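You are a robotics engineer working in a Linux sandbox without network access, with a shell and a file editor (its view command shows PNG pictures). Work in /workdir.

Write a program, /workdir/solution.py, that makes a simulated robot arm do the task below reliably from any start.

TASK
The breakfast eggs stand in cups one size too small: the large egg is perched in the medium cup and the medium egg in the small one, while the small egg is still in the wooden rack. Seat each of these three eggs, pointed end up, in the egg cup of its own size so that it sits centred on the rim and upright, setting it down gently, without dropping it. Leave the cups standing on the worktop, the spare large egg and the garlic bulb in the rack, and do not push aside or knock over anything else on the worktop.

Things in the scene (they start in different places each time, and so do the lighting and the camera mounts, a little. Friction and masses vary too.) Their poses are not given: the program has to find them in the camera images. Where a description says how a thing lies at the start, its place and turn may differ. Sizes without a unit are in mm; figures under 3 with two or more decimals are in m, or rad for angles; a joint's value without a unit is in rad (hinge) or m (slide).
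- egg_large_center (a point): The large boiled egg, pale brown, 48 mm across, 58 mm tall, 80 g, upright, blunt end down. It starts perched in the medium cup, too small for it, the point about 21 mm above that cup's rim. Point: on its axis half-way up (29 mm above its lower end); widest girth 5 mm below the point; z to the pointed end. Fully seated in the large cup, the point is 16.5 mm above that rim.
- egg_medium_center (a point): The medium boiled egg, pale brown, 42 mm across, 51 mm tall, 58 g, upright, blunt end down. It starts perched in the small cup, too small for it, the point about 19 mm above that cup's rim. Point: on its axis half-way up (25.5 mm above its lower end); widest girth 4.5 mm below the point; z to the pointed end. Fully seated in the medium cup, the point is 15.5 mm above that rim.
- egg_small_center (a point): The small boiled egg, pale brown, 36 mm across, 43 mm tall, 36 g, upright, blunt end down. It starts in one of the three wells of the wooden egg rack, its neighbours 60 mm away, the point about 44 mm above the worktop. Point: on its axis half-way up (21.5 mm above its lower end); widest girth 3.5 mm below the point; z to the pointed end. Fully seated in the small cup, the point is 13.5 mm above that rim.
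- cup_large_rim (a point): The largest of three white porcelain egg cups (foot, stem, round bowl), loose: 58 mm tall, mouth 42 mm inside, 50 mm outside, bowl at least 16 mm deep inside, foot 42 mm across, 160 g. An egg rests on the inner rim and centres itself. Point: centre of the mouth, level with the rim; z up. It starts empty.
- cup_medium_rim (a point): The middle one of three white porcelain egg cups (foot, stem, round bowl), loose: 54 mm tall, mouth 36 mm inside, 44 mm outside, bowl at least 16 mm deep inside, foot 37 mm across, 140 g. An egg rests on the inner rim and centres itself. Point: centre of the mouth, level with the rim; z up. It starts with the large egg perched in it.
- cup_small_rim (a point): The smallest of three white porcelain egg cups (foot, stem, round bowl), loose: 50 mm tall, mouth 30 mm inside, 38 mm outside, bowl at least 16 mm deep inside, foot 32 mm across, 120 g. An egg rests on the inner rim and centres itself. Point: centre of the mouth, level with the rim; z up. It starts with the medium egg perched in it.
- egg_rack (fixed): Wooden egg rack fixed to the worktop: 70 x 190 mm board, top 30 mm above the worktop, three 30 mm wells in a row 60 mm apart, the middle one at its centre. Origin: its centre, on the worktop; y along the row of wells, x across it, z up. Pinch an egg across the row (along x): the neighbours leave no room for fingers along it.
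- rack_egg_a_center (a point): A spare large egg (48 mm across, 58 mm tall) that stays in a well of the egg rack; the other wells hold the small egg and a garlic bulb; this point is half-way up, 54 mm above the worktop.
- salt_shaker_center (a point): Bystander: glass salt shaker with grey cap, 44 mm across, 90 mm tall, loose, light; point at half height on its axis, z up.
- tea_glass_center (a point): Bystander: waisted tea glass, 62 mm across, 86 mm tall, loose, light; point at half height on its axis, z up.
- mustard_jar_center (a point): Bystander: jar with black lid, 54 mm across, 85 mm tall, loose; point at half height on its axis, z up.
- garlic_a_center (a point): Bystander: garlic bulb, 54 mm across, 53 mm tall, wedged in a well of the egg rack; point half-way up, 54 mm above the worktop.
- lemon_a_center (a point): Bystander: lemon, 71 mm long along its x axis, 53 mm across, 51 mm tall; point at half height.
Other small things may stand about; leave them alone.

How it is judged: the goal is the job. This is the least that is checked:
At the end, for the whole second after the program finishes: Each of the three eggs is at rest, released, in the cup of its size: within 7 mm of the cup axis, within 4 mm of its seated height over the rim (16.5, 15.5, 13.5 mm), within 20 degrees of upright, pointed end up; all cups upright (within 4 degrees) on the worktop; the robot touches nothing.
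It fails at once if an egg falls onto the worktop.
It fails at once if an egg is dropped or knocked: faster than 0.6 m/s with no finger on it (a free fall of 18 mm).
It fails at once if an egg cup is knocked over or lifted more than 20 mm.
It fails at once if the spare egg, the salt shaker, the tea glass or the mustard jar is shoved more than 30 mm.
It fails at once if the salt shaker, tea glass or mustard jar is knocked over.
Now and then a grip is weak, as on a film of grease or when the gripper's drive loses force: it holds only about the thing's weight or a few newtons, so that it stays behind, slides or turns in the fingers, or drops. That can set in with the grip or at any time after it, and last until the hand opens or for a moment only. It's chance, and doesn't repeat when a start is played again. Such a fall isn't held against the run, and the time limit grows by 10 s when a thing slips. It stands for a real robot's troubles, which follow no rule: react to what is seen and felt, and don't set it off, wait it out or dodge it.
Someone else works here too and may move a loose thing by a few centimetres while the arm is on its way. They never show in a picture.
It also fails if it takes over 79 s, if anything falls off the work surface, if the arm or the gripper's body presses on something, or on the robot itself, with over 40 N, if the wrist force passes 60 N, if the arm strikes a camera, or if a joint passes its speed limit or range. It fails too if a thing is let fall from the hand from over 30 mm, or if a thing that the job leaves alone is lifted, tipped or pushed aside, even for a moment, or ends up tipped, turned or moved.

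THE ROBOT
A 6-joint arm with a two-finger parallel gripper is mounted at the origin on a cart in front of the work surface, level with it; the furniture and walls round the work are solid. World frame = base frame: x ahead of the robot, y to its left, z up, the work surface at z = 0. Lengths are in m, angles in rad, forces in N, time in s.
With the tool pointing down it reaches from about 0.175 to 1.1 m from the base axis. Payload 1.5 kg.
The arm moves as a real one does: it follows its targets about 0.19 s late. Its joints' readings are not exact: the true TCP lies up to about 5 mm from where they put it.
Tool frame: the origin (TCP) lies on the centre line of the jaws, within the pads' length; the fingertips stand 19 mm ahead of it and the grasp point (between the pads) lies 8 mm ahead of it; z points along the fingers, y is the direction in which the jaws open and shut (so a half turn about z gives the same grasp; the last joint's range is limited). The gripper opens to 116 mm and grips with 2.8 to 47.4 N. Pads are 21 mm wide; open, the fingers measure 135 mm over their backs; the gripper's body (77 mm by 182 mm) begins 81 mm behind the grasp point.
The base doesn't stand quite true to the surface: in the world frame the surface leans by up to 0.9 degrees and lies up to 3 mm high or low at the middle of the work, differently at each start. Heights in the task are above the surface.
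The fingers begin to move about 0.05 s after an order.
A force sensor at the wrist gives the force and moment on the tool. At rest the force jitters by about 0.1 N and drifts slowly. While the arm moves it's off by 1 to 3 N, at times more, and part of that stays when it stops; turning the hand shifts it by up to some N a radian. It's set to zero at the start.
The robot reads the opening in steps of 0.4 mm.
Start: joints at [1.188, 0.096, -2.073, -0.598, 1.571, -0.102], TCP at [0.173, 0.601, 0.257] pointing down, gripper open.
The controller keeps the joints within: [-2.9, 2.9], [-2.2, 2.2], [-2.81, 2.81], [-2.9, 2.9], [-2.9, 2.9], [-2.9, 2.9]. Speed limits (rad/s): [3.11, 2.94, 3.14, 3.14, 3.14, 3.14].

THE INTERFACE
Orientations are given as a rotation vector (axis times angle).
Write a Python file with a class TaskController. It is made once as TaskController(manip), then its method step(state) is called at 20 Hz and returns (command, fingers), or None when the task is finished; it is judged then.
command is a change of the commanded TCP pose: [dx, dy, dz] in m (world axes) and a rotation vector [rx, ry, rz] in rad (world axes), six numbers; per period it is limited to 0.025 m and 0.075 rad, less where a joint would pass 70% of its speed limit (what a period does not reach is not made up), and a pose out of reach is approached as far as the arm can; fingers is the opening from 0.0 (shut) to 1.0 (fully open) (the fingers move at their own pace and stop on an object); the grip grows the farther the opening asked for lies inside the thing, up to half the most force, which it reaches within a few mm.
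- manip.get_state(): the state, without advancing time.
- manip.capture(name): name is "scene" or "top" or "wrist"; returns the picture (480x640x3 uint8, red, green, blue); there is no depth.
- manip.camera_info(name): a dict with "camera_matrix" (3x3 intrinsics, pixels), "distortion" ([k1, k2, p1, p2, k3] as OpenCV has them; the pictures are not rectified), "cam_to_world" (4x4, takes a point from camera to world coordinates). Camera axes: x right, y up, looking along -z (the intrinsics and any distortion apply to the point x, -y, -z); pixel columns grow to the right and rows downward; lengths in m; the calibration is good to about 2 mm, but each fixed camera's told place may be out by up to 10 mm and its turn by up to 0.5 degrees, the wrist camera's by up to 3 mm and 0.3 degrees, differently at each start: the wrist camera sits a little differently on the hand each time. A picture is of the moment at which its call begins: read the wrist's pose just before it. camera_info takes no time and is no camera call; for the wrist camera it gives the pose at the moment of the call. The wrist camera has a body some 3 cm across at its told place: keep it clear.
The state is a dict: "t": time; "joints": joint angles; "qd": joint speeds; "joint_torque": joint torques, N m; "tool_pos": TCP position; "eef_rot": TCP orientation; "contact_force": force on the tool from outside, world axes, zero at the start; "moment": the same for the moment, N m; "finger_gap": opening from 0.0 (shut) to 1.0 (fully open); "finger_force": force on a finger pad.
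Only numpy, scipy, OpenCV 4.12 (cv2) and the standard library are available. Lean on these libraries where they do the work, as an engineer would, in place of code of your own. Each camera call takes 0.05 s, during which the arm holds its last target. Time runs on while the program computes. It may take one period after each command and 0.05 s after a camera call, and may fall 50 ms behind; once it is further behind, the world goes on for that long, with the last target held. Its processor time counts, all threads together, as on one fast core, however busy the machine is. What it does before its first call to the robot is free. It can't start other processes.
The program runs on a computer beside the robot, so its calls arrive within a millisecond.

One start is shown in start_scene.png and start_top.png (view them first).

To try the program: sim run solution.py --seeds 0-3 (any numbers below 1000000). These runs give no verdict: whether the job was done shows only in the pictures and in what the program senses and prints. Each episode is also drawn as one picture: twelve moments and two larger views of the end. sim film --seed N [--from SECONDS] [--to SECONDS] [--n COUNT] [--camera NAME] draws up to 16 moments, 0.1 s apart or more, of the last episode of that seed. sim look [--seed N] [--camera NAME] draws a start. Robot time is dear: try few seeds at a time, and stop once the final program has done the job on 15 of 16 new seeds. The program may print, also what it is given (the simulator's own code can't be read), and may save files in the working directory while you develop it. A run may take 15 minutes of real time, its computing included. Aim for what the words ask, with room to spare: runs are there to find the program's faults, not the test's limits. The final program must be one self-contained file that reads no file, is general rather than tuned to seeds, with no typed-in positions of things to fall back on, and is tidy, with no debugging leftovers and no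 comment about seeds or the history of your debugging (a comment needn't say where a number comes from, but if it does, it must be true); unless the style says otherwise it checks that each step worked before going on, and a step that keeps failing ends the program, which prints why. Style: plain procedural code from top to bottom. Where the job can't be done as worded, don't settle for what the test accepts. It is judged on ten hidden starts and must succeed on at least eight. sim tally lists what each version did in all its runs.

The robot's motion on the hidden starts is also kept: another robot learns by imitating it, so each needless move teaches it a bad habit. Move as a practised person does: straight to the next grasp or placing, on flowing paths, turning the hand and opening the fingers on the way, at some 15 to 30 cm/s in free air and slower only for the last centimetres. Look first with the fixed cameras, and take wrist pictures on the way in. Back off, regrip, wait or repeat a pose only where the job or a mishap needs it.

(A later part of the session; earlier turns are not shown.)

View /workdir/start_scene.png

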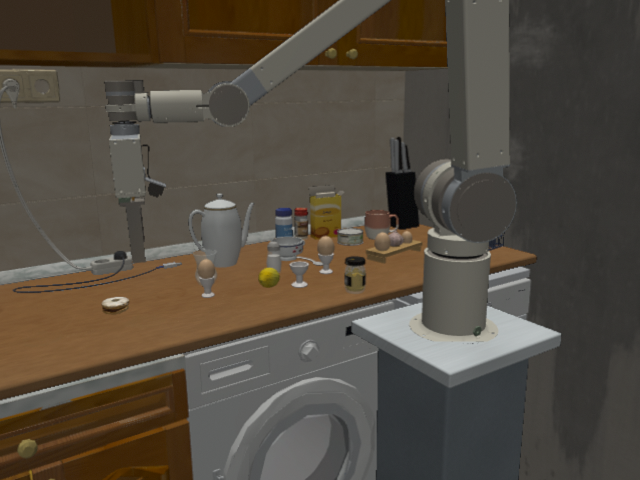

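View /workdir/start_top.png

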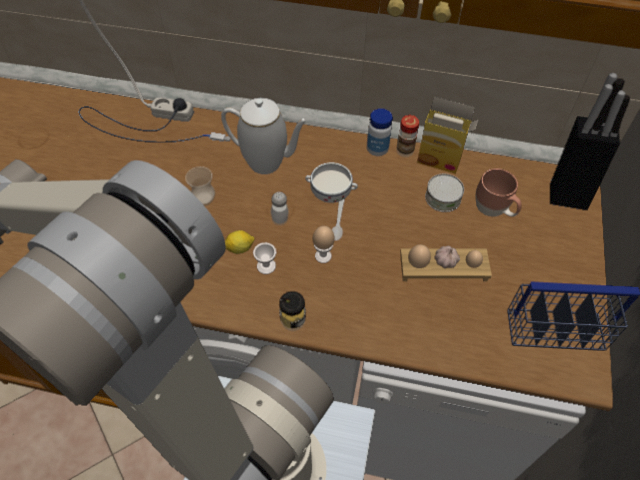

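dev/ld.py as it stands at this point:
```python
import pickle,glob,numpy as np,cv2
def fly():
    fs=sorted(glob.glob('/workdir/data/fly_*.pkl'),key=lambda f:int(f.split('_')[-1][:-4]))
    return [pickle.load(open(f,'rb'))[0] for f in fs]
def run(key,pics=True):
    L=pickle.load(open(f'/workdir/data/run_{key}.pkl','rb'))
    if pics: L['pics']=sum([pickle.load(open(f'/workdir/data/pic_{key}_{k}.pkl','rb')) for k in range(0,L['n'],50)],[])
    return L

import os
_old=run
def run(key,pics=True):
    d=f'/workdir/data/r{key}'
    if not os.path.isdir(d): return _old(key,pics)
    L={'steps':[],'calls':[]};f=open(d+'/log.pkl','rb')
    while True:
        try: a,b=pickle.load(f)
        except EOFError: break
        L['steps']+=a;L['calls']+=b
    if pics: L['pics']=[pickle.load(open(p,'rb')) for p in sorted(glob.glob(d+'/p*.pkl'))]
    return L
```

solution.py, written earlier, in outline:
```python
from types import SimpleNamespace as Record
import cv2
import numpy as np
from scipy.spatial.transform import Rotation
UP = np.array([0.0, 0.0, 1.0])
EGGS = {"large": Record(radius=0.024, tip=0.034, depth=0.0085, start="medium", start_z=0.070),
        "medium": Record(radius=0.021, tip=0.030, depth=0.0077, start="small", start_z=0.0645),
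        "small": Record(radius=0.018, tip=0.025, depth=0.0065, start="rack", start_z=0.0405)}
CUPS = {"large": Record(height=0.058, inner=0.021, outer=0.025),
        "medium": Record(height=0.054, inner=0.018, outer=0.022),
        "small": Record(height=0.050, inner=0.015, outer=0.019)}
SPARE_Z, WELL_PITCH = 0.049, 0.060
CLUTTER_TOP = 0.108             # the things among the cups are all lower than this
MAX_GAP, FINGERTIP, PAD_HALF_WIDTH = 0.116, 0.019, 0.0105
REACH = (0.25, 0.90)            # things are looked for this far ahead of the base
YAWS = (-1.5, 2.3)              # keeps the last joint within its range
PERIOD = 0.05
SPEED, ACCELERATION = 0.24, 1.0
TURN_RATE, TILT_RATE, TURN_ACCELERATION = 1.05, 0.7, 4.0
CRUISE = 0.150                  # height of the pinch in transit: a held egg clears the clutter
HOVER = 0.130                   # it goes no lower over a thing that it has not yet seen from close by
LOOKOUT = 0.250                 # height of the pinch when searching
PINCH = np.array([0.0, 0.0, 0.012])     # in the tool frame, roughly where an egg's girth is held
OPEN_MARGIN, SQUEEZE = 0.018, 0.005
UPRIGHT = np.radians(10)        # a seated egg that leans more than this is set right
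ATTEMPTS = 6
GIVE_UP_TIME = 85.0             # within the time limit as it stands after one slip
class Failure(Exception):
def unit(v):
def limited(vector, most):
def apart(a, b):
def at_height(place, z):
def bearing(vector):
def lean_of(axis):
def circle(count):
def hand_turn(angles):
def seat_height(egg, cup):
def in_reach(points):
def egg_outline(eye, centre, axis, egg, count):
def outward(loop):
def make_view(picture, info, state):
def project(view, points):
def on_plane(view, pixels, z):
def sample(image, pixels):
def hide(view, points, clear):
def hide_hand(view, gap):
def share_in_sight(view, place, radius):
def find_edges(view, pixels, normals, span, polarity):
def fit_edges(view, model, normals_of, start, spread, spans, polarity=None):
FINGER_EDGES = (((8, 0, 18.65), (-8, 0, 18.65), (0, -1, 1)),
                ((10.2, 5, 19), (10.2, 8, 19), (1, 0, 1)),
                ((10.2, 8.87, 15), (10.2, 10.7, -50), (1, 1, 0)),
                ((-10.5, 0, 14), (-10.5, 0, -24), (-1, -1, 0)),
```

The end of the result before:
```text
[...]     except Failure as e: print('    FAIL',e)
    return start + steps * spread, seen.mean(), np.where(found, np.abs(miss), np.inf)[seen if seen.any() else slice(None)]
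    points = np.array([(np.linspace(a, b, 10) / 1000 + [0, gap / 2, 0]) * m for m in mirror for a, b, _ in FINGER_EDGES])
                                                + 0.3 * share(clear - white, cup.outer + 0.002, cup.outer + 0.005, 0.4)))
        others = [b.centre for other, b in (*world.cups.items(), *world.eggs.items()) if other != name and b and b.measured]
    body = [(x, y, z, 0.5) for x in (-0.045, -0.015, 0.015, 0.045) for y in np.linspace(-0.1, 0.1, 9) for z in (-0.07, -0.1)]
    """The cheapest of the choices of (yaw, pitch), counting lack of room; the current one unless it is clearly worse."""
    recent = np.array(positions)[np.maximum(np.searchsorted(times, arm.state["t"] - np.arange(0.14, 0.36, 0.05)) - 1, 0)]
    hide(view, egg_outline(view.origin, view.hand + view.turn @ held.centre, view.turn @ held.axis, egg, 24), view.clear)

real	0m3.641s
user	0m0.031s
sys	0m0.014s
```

```bash
cd /workdir && mkdir -p data/looks && for s in $(seq 200 229); do for c in top scene; do f=$(sim look --seed $s --camera $c | sed 's/picture: //'); cp $f data/looks/${c}_$s.png; done; done
cat > dev/tlook.py <<'E'
import sys,time,os,glob;sys.path.insert(0,'dev');sys.path.insert(0,'.')
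from ld import *
from solution import *
P=run('80383')['pics'][:2]
tiles=[]
for seed in range(int(sys.argv[1]),int(sys.argv[2])):
    V=[make_view(cv2.imread('data/looks/%s_%d.png'%(c,seed))[...,::-1].copy(),i,s) for c,s,i,im in P]
    im=cv2.imread('data/looks/top_%d.png'%seed)
    try:
        w=survey(*V)
        print(seed,[None if e is None else (e.centre[:2]*1e3).round().tolist() for e in list(w.eggs.values())+[w.cups['large']]],round(w.row,2))
        for e,l in zip(list(w.eggs.values())+[w.cups['large'],Record(centre=w.spare)],'LMSCx'):
            if e: p=project(V[0],e.centre).astype(int);cv2.putText(im,l,(p[0]-5,p[1]-14),0,.5,(0,255,0),2);cv2.circle(im,tuple(map(int,p)),2,(255,0,0),-1)
    except Failure as e: print(seed,'FAIL',e)
    t=im[130:330,130:530].copy();cv2.putText(t,str(seed),(2,14),0,.5,(0,255,255),1);tiles.append(t)
while len(tiles)%4: tiles.append(tiles[0]*0)
cv2.imwrite('m.png',np.vstack([np.hstack(tiles[i:i+4]) for i in range(0,len(tiles),4)]))
E
python3 dev/tlook.py 200 230
```

```text
200 [[423.0, -9.0], [478.0, 191.0], [440.0, -125.0], None] -1.65
201 [[506.0, 47.0], [542.0, 296.0], [442.0, -262.0], None] 1.55
202 [[496.0, 32.0], [393.0, 424.0], [465.0, -223.0], [466.0, 207.0]] 1.18
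203 [[473.0, 21.0], [423.0, 368.0], [401.0, -187.0], None] 1.48
204 [[399.0, 424.0], [482.0, 19.0], [477.0, -261.0], [522.0, 147.0]] 1.85
205 [[511.0, 320.0], [551.0, 157.0], [444.0, -133.0], None] -1.35
206 [[455.0, 306.0], [469.0, 95.0], [461.0, -248.0], None] 1.54
207 [[514.0, 218.0], [378.0, 407.0], [422.0, -177.0], [465.0, 77.0]] -1.52
208 [[440.0, 74.0], [453.0, 374.0], [501.0, -213.0], [522.0, 178.0]] 1.81
209 [None, [377.0, 447.0], [453.0, -264.0], [410.0, 4.0]] -1.36
210 [[568.0, 419.0], [483.0, 103.0], [427.0, -205.0], None] -1.87
211 [[419.0, 88.0], [514.0, 165.0], [405.0, -167.0], None] -1.96
212 [[531.0, -12.0], [421.0, 374.0], [442.0, -281.0], None] 1.13
213 [[365.0, 337.0], None, [440.0, -217.0], [451.0, -64.0]] -1.15
214 [[538.0, 162.0], [370.0, 394.0], [462.0, -208.0], [460.0, -33.0]] -1.34
215 [[521.0, 52.0], [520.0, 233.0], [453.0, -242.0], None] -1.93
216 [[432.0, 420.0], [430.0, -40.0], [459.0, -172.0], [554.0, 135.0]] -1.67
217 [[419.0, 246.0], [469.0, 32.0], [465.0, -193.0], None] -2.14
218 [[468.0, -22.0], [537.0, 395.0], [434.0, -142.0], [479.0, 178.0]] -1.99
219 [[532.0, 276.0], [507.0, 10.0], [511.0, -185.0], None] 2.07
220 [[503.0, 298.0], [484.0, 68.0], [399.0, -238.0], [508.0, 169.0]] 1.47
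221 [[475.0, 239.0], [399.0, 89.0], [392.0, -175.0], None] 1.48
222 [[440.0, 312.0], [528.0, 89.0], [404.0, -212.0], [466.0, 142.0]] -1.31
223 [[481.0, 110.0], [426.0, 10.0], [387.0, -227.0], None] 1.19
224 FAIL the eggs in the rack are not to be seen
225 [[412.0, 320.0], [419.0, 53.0], [450.0, -190.0], None] -1.7
226 FAIL the eggs in the rack are not to be seen
227 [[503.0, 244.0], [417.0, 358.0], [373.0, -197.0], [496.0, 86.0]] 1.21
228 [[468.0, 393.0], [435.0, 82.0], [462.0, -255.0], [545.0, 167.0]] 1.45
229 [[459.0, 92.0], [532.0, 113.0], [477.0, -288.0], None] -1.1
```

View /workdir/m.png

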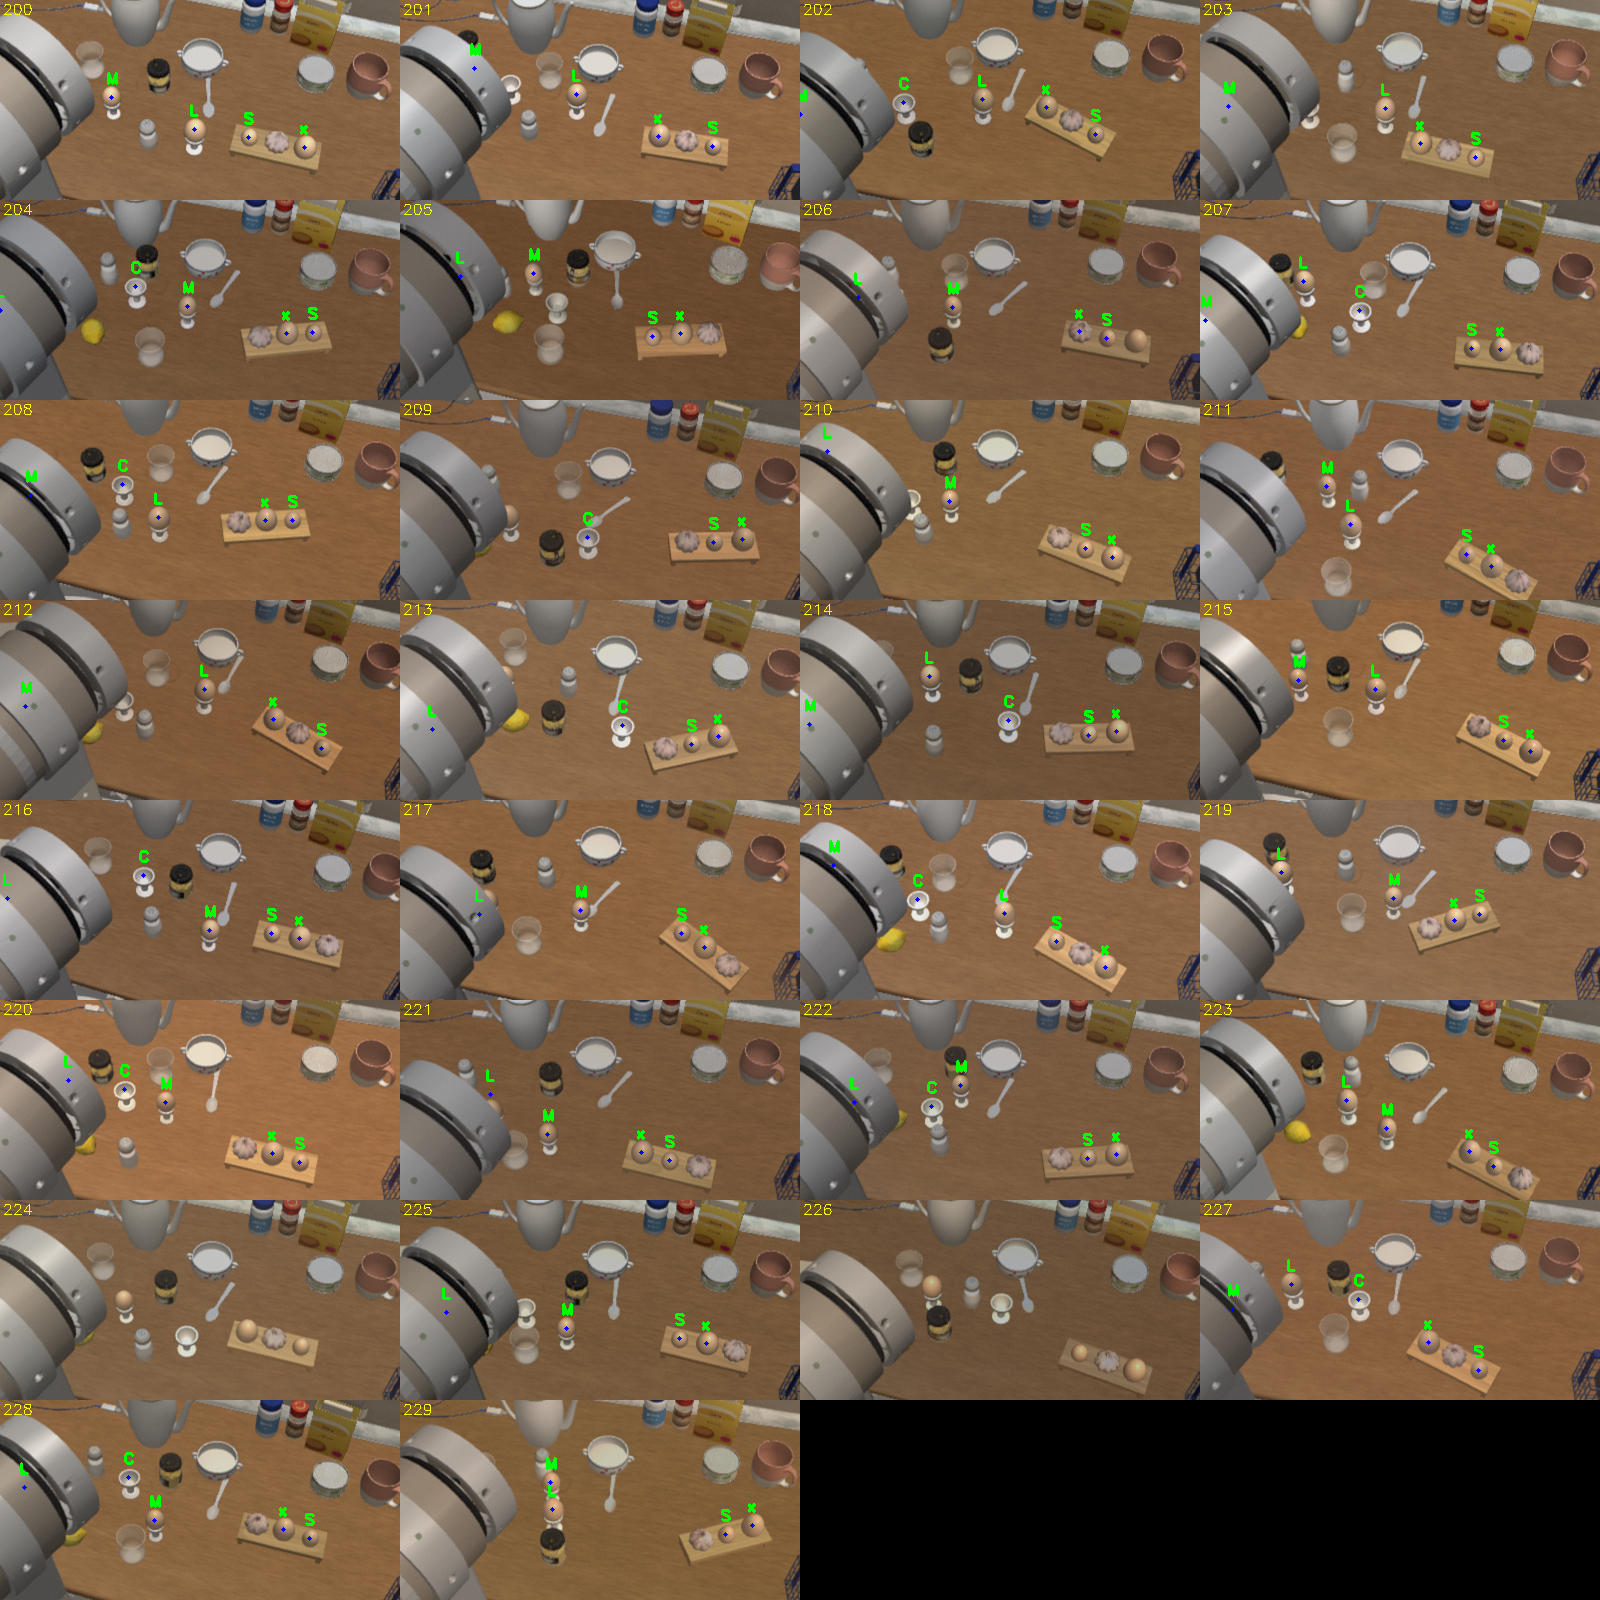

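```bash
cd /workdir && for s in 224 226 205 206; do f=$(sim look --seed $s --camera wrist | sed 's/picture: //'); cp $f data/looks/wrist_$s.png; done
cat > dev/tl2.py <<'E'
import sys,time,os,glob;sys.path.insert(0,'dev');sys.path.insert(0,'.')
from ld import *
from solution import *
P=run('80383')['pics'][:3]
rows=[]
for seed in (224,226,206,205):
    c,s,i,_=P[0];im=cv2.imread('data/looks/top_%d.png'%seed);v=make_view(im[...,::-1].copy(),i,s)
    t=cv2.applyColorMap(np.clip((v.tint+.6)/.8*255,0,255).astype(np.uint8),cv2.COLORMAP_JET)
    crop=lambda a:cv2.resize(a[170:330,210:510],None,fx=2,fy=2,interpolation=cv2.INTER_NEAREST)
    rows.append(np.hstack([crop(im),crop(t),crop(np.dstack([v.shell*255,v.shell*255,v.worktop*255]))]))
cv2.imwrite('m.png',np.vstack(rows))
E
python3 dev/tl2.py
```

View /workdir/m.png

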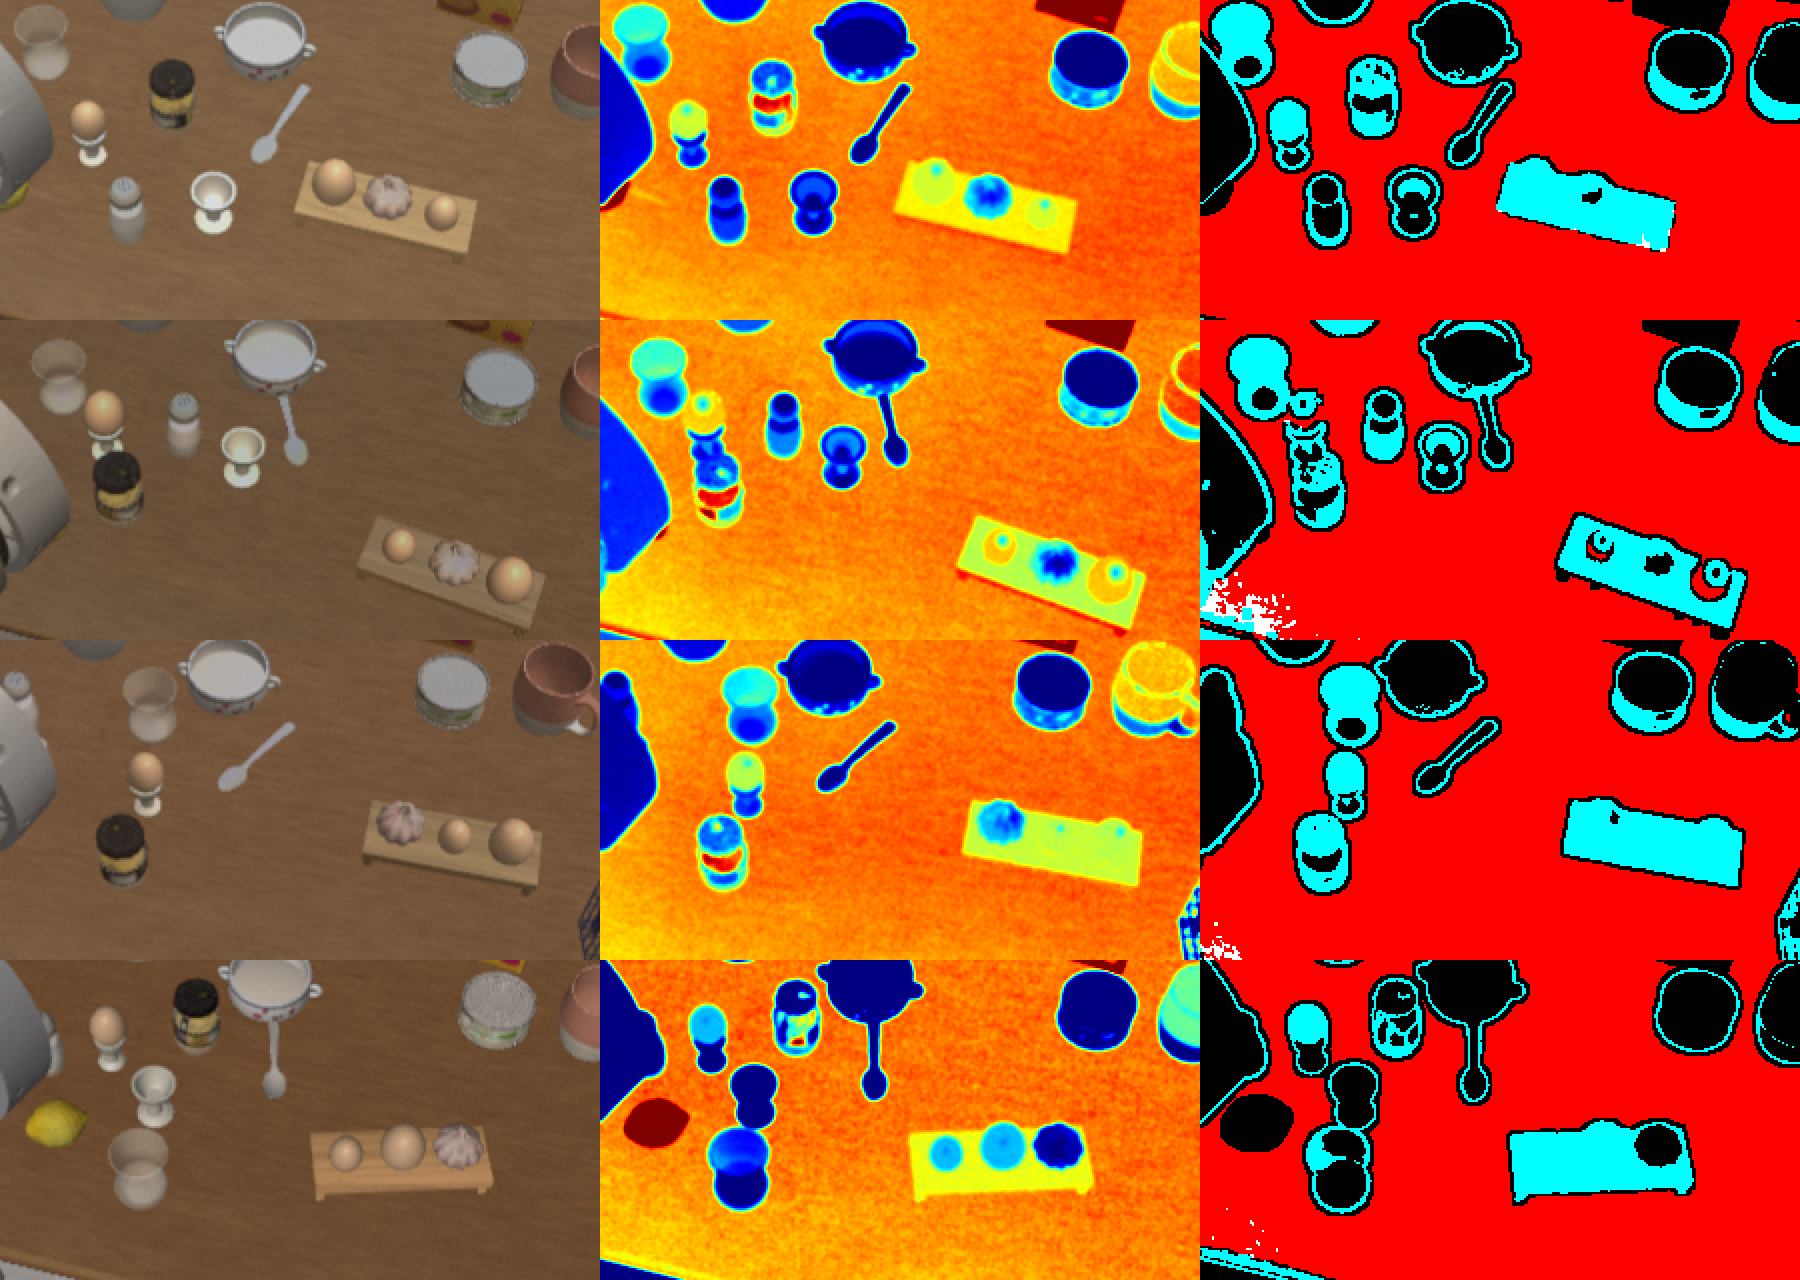

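```bash
cd /workdir && for s in $(seq 230 299); do for c in top scene; do f=$(sim look --seed $s --camera $c | sed 's/picture: //'); cp $f data/looks/${c}_$s.png; done; done; python3 dev/tlook.py 230 300 | grep -c FAIL;  python3 dev/tlook.py 230 300 | grep FAIL; python3 dev/tlook.py 230 266 >/dev/null; cp m.png m1.png;  python3 dev/tlook.py 266 300 >/dev/null
```

View /workdir/m1.png

View /workdir/m.png

```text
1
257 FAIL the eggs in the rack are not to be seen
```

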